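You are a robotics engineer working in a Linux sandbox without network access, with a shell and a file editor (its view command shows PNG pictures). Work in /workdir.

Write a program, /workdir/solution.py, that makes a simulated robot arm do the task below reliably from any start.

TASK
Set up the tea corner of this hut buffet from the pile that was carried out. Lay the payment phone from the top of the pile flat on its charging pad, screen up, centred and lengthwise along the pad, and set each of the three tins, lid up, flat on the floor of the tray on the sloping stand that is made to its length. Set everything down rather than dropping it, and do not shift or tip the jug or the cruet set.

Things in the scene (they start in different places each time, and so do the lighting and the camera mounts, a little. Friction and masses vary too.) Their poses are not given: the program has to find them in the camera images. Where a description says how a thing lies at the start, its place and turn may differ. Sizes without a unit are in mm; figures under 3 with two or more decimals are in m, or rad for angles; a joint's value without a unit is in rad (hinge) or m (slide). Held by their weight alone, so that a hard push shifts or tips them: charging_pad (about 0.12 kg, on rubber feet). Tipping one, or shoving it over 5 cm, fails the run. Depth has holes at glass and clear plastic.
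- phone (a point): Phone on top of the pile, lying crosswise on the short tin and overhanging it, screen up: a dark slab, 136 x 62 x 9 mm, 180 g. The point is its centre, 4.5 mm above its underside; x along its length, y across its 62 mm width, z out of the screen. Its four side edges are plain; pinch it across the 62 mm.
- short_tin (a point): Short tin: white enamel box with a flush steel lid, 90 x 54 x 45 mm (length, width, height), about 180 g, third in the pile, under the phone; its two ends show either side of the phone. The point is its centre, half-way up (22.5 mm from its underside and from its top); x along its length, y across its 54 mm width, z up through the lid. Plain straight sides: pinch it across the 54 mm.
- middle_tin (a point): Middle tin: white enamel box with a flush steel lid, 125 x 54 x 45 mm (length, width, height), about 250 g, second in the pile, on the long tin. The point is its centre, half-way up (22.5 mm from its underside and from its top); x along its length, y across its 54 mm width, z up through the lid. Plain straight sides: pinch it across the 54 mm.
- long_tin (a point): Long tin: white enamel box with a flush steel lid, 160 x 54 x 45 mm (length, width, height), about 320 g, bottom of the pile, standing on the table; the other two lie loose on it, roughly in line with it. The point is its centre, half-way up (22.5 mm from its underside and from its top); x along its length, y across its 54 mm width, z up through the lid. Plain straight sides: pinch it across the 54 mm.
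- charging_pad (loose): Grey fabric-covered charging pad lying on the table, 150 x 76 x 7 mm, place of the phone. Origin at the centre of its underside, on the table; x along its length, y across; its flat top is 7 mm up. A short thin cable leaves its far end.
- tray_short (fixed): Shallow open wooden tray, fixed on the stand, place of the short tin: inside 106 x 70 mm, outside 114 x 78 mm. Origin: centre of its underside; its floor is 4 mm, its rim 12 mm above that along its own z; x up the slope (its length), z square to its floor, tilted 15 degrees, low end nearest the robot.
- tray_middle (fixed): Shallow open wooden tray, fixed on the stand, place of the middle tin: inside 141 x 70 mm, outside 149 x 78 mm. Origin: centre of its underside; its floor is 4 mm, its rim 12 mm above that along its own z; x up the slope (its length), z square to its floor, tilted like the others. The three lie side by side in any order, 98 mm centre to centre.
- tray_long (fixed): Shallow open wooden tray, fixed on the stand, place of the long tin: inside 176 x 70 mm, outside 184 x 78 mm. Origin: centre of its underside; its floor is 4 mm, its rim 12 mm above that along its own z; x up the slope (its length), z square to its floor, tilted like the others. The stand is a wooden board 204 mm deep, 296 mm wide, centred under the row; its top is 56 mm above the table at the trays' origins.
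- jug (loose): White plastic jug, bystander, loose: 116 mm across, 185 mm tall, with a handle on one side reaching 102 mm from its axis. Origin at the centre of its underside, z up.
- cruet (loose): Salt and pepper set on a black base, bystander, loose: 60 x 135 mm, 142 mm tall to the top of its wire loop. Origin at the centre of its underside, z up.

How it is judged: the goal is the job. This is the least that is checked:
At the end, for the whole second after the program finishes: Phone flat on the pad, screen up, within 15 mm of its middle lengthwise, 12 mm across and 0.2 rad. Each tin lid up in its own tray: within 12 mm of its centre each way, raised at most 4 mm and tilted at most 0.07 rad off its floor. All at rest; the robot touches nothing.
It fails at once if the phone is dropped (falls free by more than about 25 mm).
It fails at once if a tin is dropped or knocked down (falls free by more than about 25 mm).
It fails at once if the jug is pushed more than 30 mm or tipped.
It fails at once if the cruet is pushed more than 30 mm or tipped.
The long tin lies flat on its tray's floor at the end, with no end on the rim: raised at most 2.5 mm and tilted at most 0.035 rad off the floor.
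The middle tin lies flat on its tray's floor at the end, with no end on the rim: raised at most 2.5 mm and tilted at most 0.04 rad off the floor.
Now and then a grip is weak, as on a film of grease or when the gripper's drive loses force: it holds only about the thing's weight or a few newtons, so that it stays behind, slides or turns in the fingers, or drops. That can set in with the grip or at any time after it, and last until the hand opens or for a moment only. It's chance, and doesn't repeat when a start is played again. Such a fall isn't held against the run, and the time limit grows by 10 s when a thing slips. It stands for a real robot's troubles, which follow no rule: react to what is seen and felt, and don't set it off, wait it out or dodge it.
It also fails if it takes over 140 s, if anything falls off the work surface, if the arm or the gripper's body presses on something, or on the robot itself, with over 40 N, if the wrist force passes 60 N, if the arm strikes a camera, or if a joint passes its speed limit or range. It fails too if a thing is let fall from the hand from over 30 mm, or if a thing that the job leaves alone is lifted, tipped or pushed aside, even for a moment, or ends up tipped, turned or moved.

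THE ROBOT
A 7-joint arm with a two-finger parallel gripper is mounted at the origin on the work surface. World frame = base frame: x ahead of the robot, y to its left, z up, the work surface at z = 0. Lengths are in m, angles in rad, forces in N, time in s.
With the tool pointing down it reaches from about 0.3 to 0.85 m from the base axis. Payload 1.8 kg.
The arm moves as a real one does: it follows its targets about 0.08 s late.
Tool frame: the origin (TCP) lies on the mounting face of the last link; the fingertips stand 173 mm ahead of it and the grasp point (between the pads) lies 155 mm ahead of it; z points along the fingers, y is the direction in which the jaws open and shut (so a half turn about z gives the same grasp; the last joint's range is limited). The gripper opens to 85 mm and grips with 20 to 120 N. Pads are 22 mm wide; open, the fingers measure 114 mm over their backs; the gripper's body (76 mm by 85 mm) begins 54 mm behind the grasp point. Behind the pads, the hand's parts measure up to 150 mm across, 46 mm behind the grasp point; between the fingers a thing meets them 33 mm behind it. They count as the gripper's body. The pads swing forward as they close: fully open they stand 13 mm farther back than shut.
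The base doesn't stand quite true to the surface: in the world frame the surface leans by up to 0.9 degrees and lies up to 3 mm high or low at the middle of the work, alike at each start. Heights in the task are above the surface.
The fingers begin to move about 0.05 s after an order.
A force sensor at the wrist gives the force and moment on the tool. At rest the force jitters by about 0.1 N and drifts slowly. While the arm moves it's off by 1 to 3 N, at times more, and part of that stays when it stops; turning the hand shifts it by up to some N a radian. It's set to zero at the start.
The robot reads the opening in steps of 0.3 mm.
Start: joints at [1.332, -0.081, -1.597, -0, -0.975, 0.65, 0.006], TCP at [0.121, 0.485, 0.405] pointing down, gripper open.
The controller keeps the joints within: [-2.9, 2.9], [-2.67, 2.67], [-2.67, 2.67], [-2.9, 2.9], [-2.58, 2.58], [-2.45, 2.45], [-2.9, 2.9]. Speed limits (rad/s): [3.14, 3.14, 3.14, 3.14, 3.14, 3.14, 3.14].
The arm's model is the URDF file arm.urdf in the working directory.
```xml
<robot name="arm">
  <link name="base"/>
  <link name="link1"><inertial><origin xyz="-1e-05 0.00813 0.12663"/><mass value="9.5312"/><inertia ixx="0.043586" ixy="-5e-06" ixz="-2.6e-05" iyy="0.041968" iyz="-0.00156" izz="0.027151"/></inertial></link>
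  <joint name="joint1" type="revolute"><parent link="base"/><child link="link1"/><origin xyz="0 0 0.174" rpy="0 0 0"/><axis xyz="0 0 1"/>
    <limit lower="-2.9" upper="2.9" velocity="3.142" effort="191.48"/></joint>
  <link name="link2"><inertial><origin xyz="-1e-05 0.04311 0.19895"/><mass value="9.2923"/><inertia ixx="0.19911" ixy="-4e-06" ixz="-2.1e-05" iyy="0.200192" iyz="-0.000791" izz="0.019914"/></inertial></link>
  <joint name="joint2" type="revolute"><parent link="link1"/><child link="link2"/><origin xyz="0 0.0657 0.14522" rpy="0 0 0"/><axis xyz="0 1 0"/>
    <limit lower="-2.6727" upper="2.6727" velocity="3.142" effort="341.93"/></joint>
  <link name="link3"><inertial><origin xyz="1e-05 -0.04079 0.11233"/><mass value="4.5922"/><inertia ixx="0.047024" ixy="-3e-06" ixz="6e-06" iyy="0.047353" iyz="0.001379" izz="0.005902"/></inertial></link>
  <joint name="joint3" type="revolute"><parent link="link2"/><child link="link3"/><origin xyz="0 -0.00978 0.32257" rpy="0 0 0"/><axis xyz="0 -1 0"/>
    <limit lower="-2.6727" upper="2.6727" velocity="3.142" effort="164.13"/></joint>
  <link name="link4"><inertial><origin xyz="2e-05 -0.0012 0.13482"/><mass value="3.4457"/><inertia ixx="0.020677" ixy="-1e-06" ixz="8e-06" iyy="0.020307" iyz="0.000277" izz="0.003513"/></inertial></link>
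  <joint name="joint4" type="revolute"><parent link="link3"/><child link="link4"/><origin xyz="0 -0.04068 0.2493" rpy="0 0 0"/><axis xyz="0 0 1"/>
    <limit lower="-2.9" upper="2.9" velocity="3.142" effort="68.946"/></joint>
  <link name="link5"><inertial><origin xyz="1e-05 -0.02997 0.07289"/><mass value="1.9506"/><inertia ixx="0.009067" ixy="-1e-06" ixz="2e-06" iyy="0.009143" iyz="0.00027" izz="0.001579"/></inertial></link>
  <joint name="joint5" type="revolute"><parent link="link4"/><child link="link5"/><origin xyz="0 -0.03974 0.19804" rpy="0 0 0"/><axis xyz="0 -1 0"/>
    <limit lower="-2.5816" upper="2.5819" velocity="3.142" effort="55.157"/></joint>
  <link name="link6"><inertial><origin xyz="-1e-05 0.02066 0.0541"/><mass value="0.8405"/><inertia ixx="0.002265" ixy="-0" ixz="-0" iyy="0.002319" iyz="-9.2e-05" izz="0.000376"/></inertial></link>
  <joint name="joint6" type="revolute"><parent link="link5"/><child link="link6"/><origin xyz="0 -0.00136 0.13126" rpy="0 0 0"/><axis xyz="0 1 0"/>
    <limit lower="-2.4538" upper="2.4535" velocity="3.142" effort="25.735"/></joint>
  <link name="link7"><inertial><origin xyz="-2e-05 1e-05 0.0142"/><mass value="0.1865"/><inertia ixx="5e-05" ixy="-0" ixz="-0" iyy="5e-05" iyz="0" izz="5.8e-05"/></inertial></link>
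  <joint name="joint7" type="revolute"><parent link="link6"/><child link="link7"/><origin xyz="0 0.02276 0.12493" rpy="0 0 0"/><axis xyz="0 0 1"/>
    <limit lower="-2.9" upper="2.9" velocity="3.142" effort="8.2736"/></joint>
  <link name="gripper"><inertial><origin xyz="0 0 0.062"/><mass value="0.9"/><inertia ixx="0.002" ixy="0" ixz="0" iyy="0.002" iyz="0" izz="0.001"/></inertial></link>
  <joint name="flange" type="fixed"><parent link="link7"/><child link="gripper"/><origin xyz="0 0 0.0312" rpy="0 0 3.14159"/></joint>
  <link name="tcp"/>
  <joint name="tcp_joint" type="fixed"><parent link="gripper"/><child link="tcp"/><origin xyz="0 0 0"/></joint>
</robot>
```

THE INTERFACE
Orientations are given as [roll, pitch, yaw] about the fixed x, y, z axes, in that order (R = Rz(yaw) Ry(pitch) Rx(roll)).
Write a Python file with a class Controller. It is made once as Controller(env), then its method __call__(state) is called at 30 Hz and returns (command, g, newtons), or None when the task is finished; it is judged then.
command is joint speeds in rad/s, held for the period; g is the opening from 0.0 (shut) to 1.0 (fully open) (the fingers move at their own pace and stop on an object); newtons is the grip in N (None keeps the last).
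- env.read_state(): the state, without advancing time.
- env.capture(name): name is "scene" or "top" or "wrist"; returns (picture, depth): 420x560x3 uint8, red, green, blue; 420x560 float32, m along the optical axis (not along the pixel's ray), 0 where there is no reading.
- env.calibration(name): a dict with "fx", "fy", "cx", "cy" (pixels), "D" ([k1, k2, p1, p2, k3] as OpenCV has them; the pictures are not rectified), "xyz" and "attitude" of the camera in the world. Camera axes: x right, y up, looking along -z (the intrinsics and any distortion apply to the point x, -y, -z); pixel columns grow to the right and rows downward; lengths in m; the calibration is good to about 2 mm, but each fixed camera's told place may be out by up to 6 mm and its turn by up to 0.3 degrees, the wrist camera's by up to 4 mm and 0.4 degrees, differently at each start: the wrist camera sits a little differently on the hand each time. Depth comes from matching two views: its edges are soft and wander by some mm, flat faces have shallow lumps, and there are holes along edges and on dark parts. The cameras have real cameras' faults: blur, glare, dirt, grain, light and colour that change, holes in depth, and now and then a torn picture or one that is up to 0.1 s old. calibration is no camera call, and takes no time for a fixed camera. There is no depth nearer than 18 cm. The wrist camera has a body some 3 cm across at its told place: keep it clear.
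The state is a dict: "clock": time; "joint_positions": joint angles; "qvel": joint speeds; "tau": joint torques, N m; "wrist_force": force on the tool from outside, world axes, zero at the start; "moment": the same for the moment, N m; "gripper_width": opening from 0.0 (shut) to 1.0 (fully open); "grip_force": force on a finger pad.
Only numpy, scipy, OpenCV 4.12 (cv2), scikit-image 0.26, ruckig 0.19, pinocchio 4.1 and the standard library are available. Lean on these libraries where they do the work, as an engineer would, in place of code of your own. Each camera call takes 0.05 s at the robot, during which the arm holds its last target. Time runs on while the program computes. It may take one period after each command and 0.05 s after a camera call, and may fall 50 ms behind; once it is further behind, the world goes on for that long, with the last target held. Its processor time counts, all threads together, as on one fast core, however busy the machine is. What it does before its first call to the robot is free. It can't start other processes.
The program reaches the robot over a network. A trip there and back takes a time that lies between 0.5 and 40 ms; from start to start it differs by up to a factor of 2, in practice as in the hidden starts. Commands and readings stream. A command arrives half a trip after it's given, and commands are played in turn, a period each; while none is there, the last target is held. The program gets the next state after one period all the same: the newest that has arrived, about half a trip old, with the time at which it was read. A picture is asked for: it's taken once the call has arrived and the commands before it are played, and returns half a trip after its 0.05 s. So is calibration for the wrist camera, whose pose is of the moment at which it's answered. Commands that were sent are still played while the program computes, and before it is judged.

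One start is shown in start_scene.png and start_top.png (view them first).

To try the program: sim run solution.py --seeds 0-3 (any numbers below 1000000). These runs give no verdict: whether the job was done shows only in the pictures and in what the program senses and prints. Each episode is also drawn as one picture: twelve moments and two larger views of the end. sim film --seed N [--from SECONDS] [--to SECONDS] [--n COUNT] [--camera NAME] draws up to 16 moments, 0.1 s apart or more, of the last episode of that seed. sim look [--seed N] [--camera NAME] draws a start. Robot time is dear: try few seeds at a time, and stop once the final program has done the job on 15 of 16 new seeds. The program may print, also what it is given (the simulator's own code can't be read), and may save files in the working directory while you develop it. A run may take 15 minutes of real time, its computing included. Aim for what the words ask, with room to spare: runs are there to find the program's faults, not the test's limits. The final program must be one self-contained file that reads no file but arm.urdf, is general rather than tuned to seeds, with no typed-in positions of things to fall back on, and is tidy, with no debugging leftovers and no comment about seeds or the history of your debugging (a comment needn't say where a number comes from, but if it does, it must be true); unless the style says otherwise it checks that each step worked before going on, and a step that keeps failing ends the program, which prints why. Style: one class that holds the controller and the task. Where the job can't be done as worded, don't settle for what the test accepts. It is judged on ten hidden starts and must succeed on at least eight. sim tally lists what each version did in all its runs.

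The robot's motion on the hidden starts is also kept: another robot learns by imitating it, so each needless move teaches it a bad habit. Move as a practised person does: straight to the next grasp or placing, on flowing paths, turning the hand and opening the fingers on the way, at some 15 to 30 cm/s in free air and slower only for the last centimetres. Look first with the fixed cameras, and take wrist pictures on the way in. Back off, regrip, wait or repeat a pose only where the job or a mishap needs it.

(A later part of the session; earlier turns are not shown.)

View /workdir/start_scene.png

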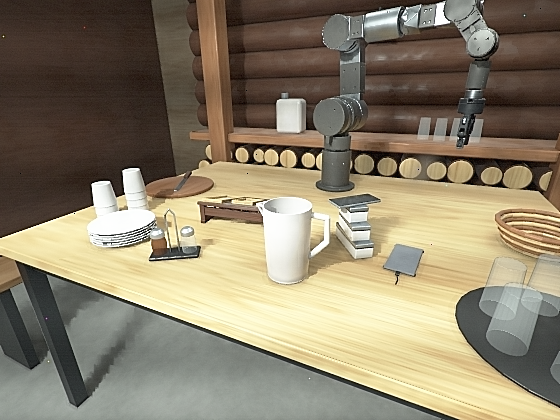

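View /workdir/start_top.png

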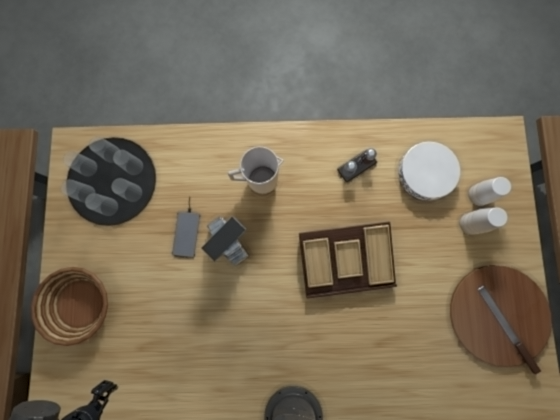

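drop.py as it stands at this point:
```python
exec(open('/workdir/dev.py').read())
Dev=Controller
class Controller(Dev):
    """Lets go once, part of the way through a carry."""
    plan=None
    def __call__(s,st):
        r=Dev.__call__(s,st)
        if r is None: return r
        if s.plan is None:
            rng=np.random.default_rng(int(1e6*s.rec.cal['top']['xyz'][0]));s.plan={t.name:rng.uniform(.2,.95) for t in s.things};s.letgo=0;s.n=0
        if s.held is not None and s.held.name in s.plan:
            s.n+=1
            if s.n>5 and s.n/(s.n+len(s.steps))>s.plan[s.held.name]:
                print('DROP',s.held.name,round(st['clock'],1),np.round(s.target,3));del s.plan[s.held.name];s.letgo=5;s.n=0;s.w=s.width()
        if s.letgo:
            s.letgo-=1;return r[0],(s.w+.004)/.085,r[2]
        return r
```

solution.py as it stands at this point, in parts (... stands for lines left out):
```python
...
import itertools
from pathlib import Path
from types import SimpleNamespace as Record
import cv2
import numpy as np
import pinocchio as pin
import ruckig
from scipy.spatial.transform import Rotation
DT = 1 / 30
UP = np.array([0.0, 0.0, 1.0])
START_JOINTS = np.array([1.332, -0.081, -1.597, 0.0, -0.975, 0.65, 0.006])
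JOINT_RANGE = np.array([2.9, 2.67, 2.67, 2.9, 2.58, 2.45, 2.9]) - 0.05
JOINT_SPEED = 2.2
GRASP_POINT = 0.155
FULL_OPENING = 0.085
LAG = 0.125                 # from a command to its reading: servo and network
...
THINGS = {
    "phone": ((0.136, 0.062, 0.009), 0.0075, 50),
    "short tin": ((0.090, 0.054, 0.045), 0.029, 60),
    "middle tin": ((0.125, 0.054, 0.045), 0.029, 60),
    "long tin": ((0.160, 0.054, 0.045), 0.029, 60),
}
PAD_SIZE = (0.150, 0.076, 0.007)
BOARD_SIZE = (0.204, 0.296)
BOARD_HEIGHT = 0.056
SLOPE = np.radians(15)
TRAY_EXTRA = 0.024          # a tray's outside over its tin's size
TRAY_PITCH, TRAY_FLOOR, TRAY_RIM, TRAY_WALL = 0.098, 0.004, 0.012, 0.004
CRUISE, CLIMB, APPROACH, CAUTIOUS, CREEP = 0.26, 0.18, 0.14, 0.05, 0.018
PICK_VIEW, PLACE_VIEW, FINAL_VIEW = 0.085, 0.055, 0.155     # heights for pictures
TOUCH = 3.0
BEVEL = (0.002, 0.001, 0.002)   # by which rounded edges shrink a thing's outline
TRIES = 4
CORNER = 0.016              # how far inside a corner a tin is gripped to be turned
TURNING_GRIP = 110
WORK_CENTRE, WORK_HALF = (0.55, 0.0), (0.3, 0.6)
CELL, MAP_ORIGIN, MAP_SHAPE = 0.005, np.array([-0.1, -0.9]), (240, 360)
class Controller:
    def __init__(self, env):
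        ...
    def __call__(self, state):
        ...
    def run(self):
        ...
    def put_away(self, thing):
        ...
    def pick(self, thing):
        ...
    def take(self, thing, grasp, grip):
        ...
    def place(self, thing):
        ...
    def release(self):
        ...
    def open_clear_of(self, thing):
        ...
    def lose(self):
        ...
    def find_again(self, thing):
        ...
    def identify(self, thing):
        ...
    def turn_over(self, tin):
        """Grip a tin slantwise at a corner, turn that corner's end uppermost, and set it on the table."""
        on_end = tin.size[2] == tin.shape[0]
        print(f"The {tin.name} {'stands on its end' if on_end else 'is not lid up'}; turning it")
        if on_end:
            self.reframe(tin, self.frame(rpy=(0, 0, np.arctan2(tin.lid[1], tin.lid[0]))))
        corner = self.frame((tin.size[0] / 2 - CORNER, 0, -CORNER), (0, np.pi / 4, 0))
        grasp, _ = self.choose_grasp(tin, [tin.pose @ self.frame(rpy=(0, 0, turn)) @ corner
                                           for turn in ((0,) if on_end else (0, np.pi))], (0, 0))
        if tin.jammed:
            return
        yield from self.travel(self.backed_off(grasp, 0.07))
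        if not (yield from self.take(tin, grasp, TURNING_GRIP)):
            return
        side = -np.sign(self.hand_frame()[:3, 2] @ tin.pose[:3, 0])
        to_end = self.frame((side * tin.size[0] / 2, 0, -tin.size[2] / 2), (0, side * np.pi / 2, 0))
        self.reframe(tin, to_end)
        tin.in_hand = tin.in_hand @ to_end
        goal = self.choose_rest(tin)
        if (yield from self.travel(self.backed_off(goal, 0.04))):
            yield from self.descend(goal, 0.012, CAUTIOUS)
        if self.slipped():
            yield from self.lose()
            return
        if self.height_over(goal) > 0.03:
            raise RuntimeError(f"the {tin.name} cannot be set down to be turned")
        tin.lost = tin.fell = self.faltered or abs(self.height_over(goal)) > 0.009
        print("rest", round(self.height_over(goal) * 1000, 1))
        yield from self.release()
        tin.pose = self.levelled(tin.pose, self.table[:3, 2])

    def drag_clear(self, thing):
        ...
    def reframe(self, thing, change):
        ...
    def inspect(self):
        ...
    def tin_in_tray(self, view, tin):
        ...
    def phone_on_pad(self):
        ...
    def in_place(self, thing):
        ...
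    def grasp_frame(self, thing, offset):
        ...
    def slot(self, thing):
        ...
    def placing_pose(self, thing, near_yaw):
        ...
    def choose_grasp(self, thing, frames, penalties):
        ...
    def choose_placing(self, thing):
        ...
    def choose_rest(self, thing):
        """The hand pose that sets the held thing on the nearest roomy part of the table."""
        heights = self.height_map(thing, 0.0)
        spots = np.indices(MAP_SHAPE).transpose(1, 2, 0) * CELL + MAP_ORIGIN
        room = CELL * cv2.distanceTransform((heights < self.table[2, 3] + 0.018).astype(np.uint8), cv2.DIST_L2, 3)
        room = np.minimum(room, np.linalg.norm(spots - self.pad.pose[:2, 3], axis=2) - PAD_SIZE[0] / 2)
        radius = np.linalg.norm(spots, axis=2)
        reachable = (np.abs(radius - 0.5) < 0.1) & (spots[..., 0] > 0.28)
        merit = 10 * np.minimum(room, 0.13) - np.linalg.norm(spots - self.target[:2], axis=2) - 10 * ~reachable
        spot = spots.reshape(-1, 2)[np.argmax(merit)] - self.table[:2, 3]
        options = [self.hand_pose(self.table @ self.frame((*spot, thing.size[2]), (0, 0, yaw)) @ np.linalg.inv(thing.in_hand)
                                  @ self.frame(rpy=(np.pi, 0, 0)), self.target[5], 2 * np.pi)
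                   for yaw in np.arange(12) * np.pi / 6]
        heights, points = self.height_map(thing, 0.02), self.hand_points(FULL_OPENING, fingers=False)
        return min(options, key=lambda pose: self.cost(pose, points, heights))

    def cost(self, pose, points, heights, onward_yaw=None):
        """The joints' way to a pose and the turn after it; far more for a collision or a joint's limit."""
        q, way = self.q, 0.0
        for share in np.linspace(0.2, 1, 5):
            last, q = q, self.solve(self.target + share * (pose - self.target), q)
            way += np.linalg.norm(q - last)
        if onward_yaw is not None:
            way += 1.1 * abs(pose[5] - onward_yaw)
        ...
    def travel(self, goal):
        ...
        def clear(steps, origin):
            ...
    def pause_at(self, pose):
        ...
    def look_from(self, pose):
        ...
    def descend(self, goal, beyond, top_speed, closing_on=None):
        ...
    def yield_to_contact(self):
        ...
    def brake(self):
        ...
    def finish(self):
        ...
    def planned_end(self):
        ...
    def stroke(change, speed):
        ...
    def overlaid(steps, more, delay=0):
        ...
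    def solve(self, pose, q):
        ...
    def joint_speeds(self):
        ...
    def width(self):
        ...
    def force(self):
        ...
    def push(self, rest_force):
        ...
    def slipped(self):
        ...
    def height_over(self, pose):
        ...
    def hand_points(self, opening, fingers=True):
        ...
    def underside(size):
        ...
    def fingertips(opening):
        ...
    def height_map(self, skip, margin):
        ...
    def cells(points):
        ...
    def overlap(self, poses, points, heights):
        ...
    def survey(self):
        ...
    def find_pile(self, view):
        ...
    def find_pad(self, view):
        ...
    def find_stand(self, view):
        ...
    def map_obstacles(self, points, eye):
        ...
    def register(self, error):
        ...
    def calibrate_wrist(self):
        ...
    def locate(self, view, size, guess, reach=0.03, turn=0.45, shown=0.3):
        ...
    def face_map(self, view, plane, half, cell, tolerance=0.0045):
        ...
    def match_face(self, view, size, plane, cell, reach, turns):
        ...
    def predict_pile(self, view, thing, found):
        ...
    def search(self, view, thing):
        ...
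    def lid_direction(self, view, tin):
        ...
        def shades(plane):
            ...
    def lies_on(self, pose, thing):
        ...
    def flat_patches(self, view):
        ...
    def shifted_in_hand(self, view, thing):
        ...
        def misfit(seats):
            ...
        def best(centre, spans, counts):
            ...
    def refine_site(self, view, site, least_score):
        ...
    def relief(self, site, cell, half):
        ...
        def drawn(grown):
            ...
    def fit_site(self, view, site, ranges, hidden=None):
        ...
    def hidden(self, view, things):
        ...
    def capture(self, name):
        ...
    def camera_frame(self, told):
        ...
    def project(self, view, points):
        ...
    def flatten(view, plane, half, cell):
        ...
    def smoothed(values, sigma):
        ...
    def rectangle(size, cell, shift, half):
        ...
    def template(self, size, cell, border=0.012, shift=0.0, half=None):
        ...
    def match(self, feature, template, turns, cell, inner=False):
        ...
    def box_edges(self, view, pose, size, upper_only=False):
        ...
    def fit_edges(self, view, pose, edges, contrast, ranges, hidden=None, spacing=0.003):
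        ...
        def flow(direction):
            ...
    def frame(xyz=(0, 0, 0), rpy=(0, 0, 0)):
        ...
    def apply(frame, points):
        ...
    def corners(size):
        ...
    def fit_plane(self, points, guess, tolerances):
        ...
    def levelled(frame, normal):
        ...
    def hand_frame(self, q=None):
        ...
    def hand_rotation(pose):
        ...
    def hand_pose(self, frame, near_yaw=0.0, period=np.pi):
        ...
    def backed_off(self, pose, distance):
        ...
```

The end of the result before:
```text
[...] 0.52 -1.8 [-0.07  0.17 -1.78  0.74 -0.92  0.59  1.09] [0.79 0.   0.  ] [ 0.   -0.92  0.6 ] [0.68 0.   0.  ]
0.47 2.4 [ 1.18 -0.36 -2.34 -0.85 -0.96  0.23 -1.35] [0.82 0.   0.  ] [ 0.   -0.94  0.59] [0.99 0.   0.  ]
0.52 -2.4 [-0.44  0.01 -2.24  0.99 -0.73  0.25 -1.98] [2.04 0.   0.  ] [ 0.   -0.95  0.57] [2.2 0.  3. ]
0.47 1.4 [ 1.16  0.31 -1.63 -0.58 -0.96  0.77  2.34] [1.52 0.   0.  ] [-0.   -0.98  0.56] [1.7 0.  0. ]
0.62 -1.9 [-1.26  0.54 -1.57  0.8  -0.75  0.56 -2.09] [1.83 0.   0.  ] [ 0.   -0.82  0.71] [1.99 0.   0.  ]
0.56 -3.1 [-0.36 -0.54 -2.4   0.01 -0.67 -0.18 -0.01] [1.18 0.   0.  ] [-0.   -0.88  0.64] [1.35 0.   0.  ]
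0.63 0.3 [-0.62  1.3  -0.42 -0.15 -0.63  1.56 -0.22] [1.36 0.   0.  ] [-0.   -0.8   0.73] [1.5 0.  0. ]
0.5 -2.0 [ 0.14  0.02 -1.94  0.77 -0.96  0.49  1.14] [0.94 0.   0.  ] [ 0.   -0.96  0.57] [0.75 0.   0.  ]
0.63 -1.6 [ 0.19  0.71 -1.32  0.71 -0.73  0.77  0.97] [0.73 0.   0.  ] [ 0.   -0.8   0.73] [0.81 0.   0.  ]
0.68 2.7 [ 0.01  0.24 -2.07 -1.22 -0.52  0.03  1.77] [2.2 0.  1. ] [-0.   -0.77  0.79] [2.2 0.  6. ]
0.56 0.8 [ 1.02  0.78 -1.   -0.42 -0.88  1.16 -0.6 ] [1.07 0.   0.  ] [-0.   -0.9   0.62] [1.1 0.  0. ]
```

```bash
cd /workdir; python - <<'E'
exec(open('ed.py').read())
rep('''corner
                                           for turn in ((0,) if on_end else (0, np.pi))], (0, 0))''','''corner for turn in (0, np.pi)],
                                     (0, 100 * on_end))''')
between("        options = [self.hand_pose(self.table @ self.frame((*spot","    def cost(",'''        heights, points = self.height_map(thing, 0.02), self.hand_points(FULL_OPENING, fingers=False)
        options = []
        for yaw in np.arange(12) * np.pi / 6:
            rest = self.table @ self.frame((*spot, thing.size[2]), (0, 0, yaw))
            pose = self.hand_pose(rest @ np.linalg.inv(thing.in_hand) @ self.frame(rpy=(np.pi, 0, 0)),
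                                  self.target[5], 2 * np.pi)
            facing_away = max(0.0, (rest[:2, :3] @ thing.lid) @ rest[:2, 3])    # the next grip is from the lid's side
            options.append((self.cost(pose, points, heights) + 10 * facing_away, pose))
        return min(options, key=lambda option: option[0])[1]

''')
save()
E
cat > f.sh <<'E'
grep -v -e '  site' -e 'in hand' -e 'touch .* True -\?[01]\.' -e 'in place?' -e 'peaks.*xx' | sed 's/np.float64//g; s/(forces smoothed.*limit)//'
E
sim run drop.py --seeds 12-15 | sh f.sh
```

```text
seed 12: ran (69.04 s, 1.24 s of it while the program computed)
  peaks : {'wrist_N': 12.57, 'joint_speed': 0.53}
  printed:
    DROP phone 5.0 [ 0.558  0.292  0.184  0.006 -0.01  -0.132]
    The phone fell from the fingers
    found phone [0.136 0.062 0.009] [ 0.536  0.404  0.019  0.007 -0.011  0.783] [(0.74)]
    DROP short tin 18.5 [ 0.542 -0.243  0.153 -0.024 -0.26  -0.071]
    The short tin fell from the fingers
    found short tin [0.09  0.054 0.045] [ 0.489 -0.26   0.094 -0.053 -0.532 -0.124] [(0.81)]
    found short tin [0.09  0.054 0.045] [ 0.487 -0.26   0.094 -0.06  -0.532 -0.133] [(0.85)]
    band 98.53905 234.12335
    lid [0. 0. 1.]
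    DROP middle tin 32.3 [ 0.553 -0.165  0.153 -0.025 -0.27  -0.125]
    The middle tin fell from the fingers
    found middle tin [0.125 0.054 0.045] [ 0.505 -0.161  0.095 -0.005 -0.149 -0.201] [(0.88)]
    found middle tin [0.125 0.054 0.045] [ 0.505 -0.162  0.095 -0.009 -0.152 -0.159] [(0.92)]
    band 82.12365 206.20154
    lid [0. 0. 1.]
    DROP long tin 46.2 [ 0.533 -0.147  0.17  -0.014 -0.179  0.369]
    The long tin fell from the fingers
    found long tin [0.16  0.054 0.045] [ 0.344 -0.153  0.044  0.007 -0.011  0.479] [(0.89)]
    found long tin [0.16  0.054 0.045] [ 0.342 -0.149  0.044  0.007 -0.011  0.461] [(0.91)]
    band 62.51091 86.94951
    lid [0. 0. 1.]
    touch long tin True 7.5
    found long tin [0.16  0.054 0.045] [ 0.531 -0.368  0.105 -0.191 -0.243 -0.162] [(0.89)]
    phone 0.04
    phone 0.04
    found phone [0.136 0.062 0.009] [ 0.533  0.4    0.018  0.007 -0.011  0.099] [(0.85)]
    Done: the phone is on its pad and the tins are in their trays
    slow [(0.0, 271), (6.8, 77), (20.4, 84), (21.7, 83), (34.2, 98), (35.2, 117), (48.0, 162), (49.6, 69), (56.3, 132), (64.0, 115)] tag 65472
seed 13: ran (119.67 s, 1.74 s of it while the program computed)
  peaks : {'wrist_N': 13.2, 'joint_speed': 0.69}
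  printed:
    DROP phone 4.8 [ 0.557  0.348  0.192  0.004 -0.013 -0.249]
    The phone fell from the fingers
    found phone [0.136 0.062 0.009] [ 0.612  0.195  0.014 -0.157  0.05  -0.357] [(0.92)]
    DROP short tin 16.7 [ 0.553  0.335  0.153  0.    -0.046  1.216]
    The short tin fell from the fingers
    found short tin [0.09  0.045 0.054] [ 0.582  0.299  0.054  0.004 -0.013  1.281] [(0.93)]
    found short tin [0.09  0.045 0.054] [ 0.582  0.298  0.055  0.004 -0.013  1.278] [(0.63), (0.92)]
    band 105.20241 55.21906
    lid [ 0. -1.  0.]
    The short tin is not lid up; turning it
    rest 3.0
    The short tin stands on its end; turning it
    rest 10.8
    found short tin [0.09  0.054 0.045] [ 0.399  0.272  0.044  0.004 -0.013 -0.546] [(0.91)]
    found short tin [0.09  0.054 0.045] [ 0.397  0.272  0.044  0.004 -0.013 -0.503] [(0.93)]
    band 81.43408 39.50004
    lid [-0. -0. -1.]
    The short tin is not lid up; turning it
    rest -2.9
    The short tin stands on its end; turning it
    rest 6.3
    DROP middle tin 62.4 [ 0.545  0.04   0.155 -0.015 -0.174  0.454]
    The middle tin fell from the fingers
    found middle tin [0.125 0.054 0.045] [ 0.559  0.037  0.045  0.004 -0.013 -0.069] [(0.98)]
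    found middle tin [0.125 0.054 0.045] [ 0.561  0.037  0.045  0.004 -0.013 -0.07 ] [(0.54), (1.01)]
    band 195.4388 262.83447
    lid [0. 0. 1.]
    DROP long tin 78.9 [ 0.531 -0.136  0.176 -0.02  -0.219  0.214]
    The long tin fell from the fingers
    found long tin [0.16  0.054 0.045] [ 0.395 -0.055  0.062 -0.028 -0.249 -0.4  ] [(0.97)]
    found long tin [0.16  0.054 0.045] [ 0.395 -0.054  0.062 -0.047 -0.242 -0.421] [(0.91)]
    band 261.54456 262.8347
    lid [-0. -0. -1.]
    The long tin is not lid up; turning it
    The long tin fell from the fingers
    found long tin [0.16  0.054 0.045] [ 0.401 -0.061  0.062 -0.021 -0.257 -0.516] [(0.9)]
    found long tin [0.16  0.054 0.045] [ 0.4   -0.059  0.063 -0.027 -0.253 -0.523] [(0.92)]
    band 263.0 261.2989
    lid [-0. -0. -1.]
    The long tin is not lid up; turning it
    rest 9.2
    found long tin [0.054 0.045 0.16 ] [ 0.326 -0.229  0.157  0.004 -0.013 -1.054] [(0.87)]
    found long tin [0.054 0.045 0.16 ] [ 0.328 -0.231  0.157  0.004 -0.013 -1.065] [(0.88)]
    band 40.376778 262.38663
    lid [0. 1. 0.]
    The long tin stands on its end; turning it
    rest 5.7
    phone 0.04
    phone 0.04
    found phone [0.136 0.062 0.009] [ 0.561  0.13   0.016  0.004 -0.013  0.179] [(0.84)]
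    Done: the phone is on its pad and the tins are in their trays
    slow [(0.0, 297), (6.8, 82), (18.6, 71), (19.9, 46), (34.3, 62), (64.3, 138), (65.6, 127), (80.7, 134), (82.1, 121), (83.5, 129), (88.7, 175), (89.9, 137), (98.6, 78), (100.7, 60), (115.9, 115)] tag 81081
seed 14: ran (108.5 s, 2.14 s of it while the program computed)
  peaks : {'wrist_N': 15.76, 'joint_speed': 0.7}
  printed:
    DROP phone 5.3 [ 0.6    0.093  0.124  0.002 -0.008  0.181]
    The phone fell from the fingers
    found phone [0.136 0.062 0.009] [ 0.607  0.08   0.018  0.002 -0.009  0.215] [(0.75)]
    DROP short tin 11.8 [ 0.5   -0.09   0.154  0.027 -0.163  0.608]
    The short tin fell from the fingers
    found short tin [0.09  0.054 0.045] [ 0.469 -0.117  0.098  0.041 -0.265  0.013] [(0.87)]
    found short tin [0.09  0.054 0.045] [ 0.471 -0.118  0.099  0.042 -0.27   0.029] [(0.83)]
    band 165.12718 262.85892
    lid [0. 0. 1.]
    DROP middle tin 25.4 [ 0.483  0.077  0.129  0.021 -0.123  0.737]
    The middle tin fell from the fingers
    found middle tin [0.125 0.045 0.054] [ 0.449  0.087  0.054  0.002 -0.009  0.701] [(0.61), (0.95)]
    found middle tin [0.125 0.045 0.054] [ 0.446  0.087  0.054  0.002 -0.009  0.692] [(0.64), (0.96)]
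    band 91.2614 263.0
    lid [0. 1. 0.]
    The middle tin is not lid up; turning it
    The hand met something on its way to the middle tin
    found middle tin [0.125 0.045 0.054] [ 0.445  0.088  0.054  0.002 -0.009  0.714] [(0.92)]
    found middle tin [0.125 0.045 0.054] [ 0.447  0.088  0.054  0.002 -0.009  0.689] [(0.64), (0.96)]
    band 86.09011 263.0
    lid [0. 1. 0.]
    There is no room to grip the middle tin; sliding it clear
    found middle tin [0.125 0.045 0.054] [ 0.406  0.056  0.053  0.002 -0.009  0.717] [(0.59), (0.95)]
    found middle tin [0.125 0.045 0.054] [ 0.406  0.055  0.053  0.002 -0.009  0.711] [(0.67), (0.98)]
    band 83.21447 263.0
    lid [0. 1. 0.]
    The middle tin is not lid up; turning it
    rest 8.1
    The middle tin stands on its end; turning it
    rest 0.9
    The middle tin is not lid up; turning it
    rest 9.4
    found middle tin [0.054 0.045 0.125] [ 0.4    0.05   0.125  0.002 -0.009  1.052] [(0.88)]
    found middle tin [0.054 0.045 0.125] [ 0.399  0.051  0.124  0.002 -0.009  1.081] [(0.84)]
    band 92.914375 262.97473
    lid [0. 1. 0.]
    The middle tin stands on its end; turning it
    rest -2.8
    found middle tin [0.125 0.054 0.045] [ 0.407  0.049  0.045  0.002 -0.009 -1.027] [(0.92)]
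    found middle tin [0.125 0.054 0.045] [ 0.407  0.05   0.045  0.002 -0.009 -1.037] [(0.95)]
    band 236.11974 204.8447
    lid [-0. -0. -1.]
    The middle tin is not lid up; turning it
    rest 5.3
    The middle tin stands on its end; turning it
    rest 2.5
    The middle tin is not lid up; turning it
    rest 6.8
    found middle tin [0.054 0.045 0.125] [ 0.396  0.052  0.125  0.002 -0.009  1.047] [(0.82)]
    found middle tin [0.054 0.045 0.125] [ 0.395  0.053  0.124  0.002 -0.009  1.073] [(0.85)]
    band 81.96475 262.7315
    lid [0. 1. 0.]
    The middle tin stands on its end; turning it
    rest -0.6
    The middle tin is not lid up; turning it
    rest 0.3
    Stopped: the middle tin could not be put in its place
    slow [(0.0, 271), (7.4, 82), (13.7, 156), (15.0, 98), (27.3, 119), (28.7, 78), (32.7, 161), (34.0, 77), (40.3, 160), (41.6, 130), (62.0, 118), (64.1, 121), (73.0, 135), (74.3, 123), (92.5, 127), (94.6, 106)] tag 86356
seed 15: ran (63.91 s, 1.29 s of it while the program computed)
  peaks : {'wrist_N': 12.95, 'joint_speed': 0.55}
  printed:
    DROP phone 5.4 [ 0.582  0.24   0.082  0.004 -0.005  0.236]
    The phone has shifted in the fingers
    The phone fell from the fingers
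    found phone [0.136 0.062 0.009] [ 0.578  0.239  0.019  0.004 -0.006  0.229] [(0.79)]
    DROP short tin 12.2 [ 0.607  0.105  0.156 -0.034 -0.219 -0.195]
    The short tin fell from the fingers
    found short tin [0.054 0.045 0.09 ] [ 0.58   0.171  0.093  0.007  0.029 -1.35 ] [(0.88)]
    found short tin [0.054 0.045 0.09 ] [ 0.579  0.17   0.092  0.004 -0.006 -1.276] [(0.87)]
    band 245.09863 101.52797
    lid [ 0. -1.  0.]
    The short tin stands on its end; turning it
    rest 4.4
    DROP middle tin 36.1 [ 0.589 -0.154  0.163 -0.042 -0.26  -0.196]
    The middle tin fell from the fingers
    found middle tin [0.125 0.054 0.045] [ 0.561 -0.161  0.099 -0.02  -0.162 -0.173] [(0.86)]
    found middle tin [0.125 0.054 0.045] [ 0.561 -0.161  0.099 -0.015 -0.165 -0.174] [(0.89)]
    band 178.73964 263.0
    lid [0. 0. 1.]
    DROP long tin 49.1 [ 0.523  0.336  0.101 -0.007 -0.068 -0.197]
    The long tin fell from the fingers
    found long tin [0.16  0.054 0.045] [ 0.534  0.328  0.048  0.004 -0.006 -0.162] [(0.95)]
    found long tin [0.16  0.054 0.045] [ 0.539  0.327  0.049  0.004 -0.006 -0.187] [(0.9)]
    band 133.1579 206.05002
    lid [0. 0. 1.]
    phone 0.11
    phone 0.11
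    found phone [0.136 0.062 0.009] [ 0.579  0.239  0.019  0.004 -0.006  0.242] [(0.77)]
    Done: the phone is on its pad and the tins are in their trays
    slow [(0.0, 272), (7.7, 68), (14.1, 113), (15.9, 85), (38.1, 160), (39.1, 112), (51.1, 129), (52.5, 133), (60.1, 117), (62.4, 77)] tag 86701
seed 12 drawn, picture: /workdir/pics/film_33_12.png
seed 13 drawn, picture: /workdir/pics/film_33_13.png
seed 14 drawn, picture: /workdir/pics/film_33_14.png
seed 15 drawn, picture: /workdir/pics/film_33_15.png
4 run
```

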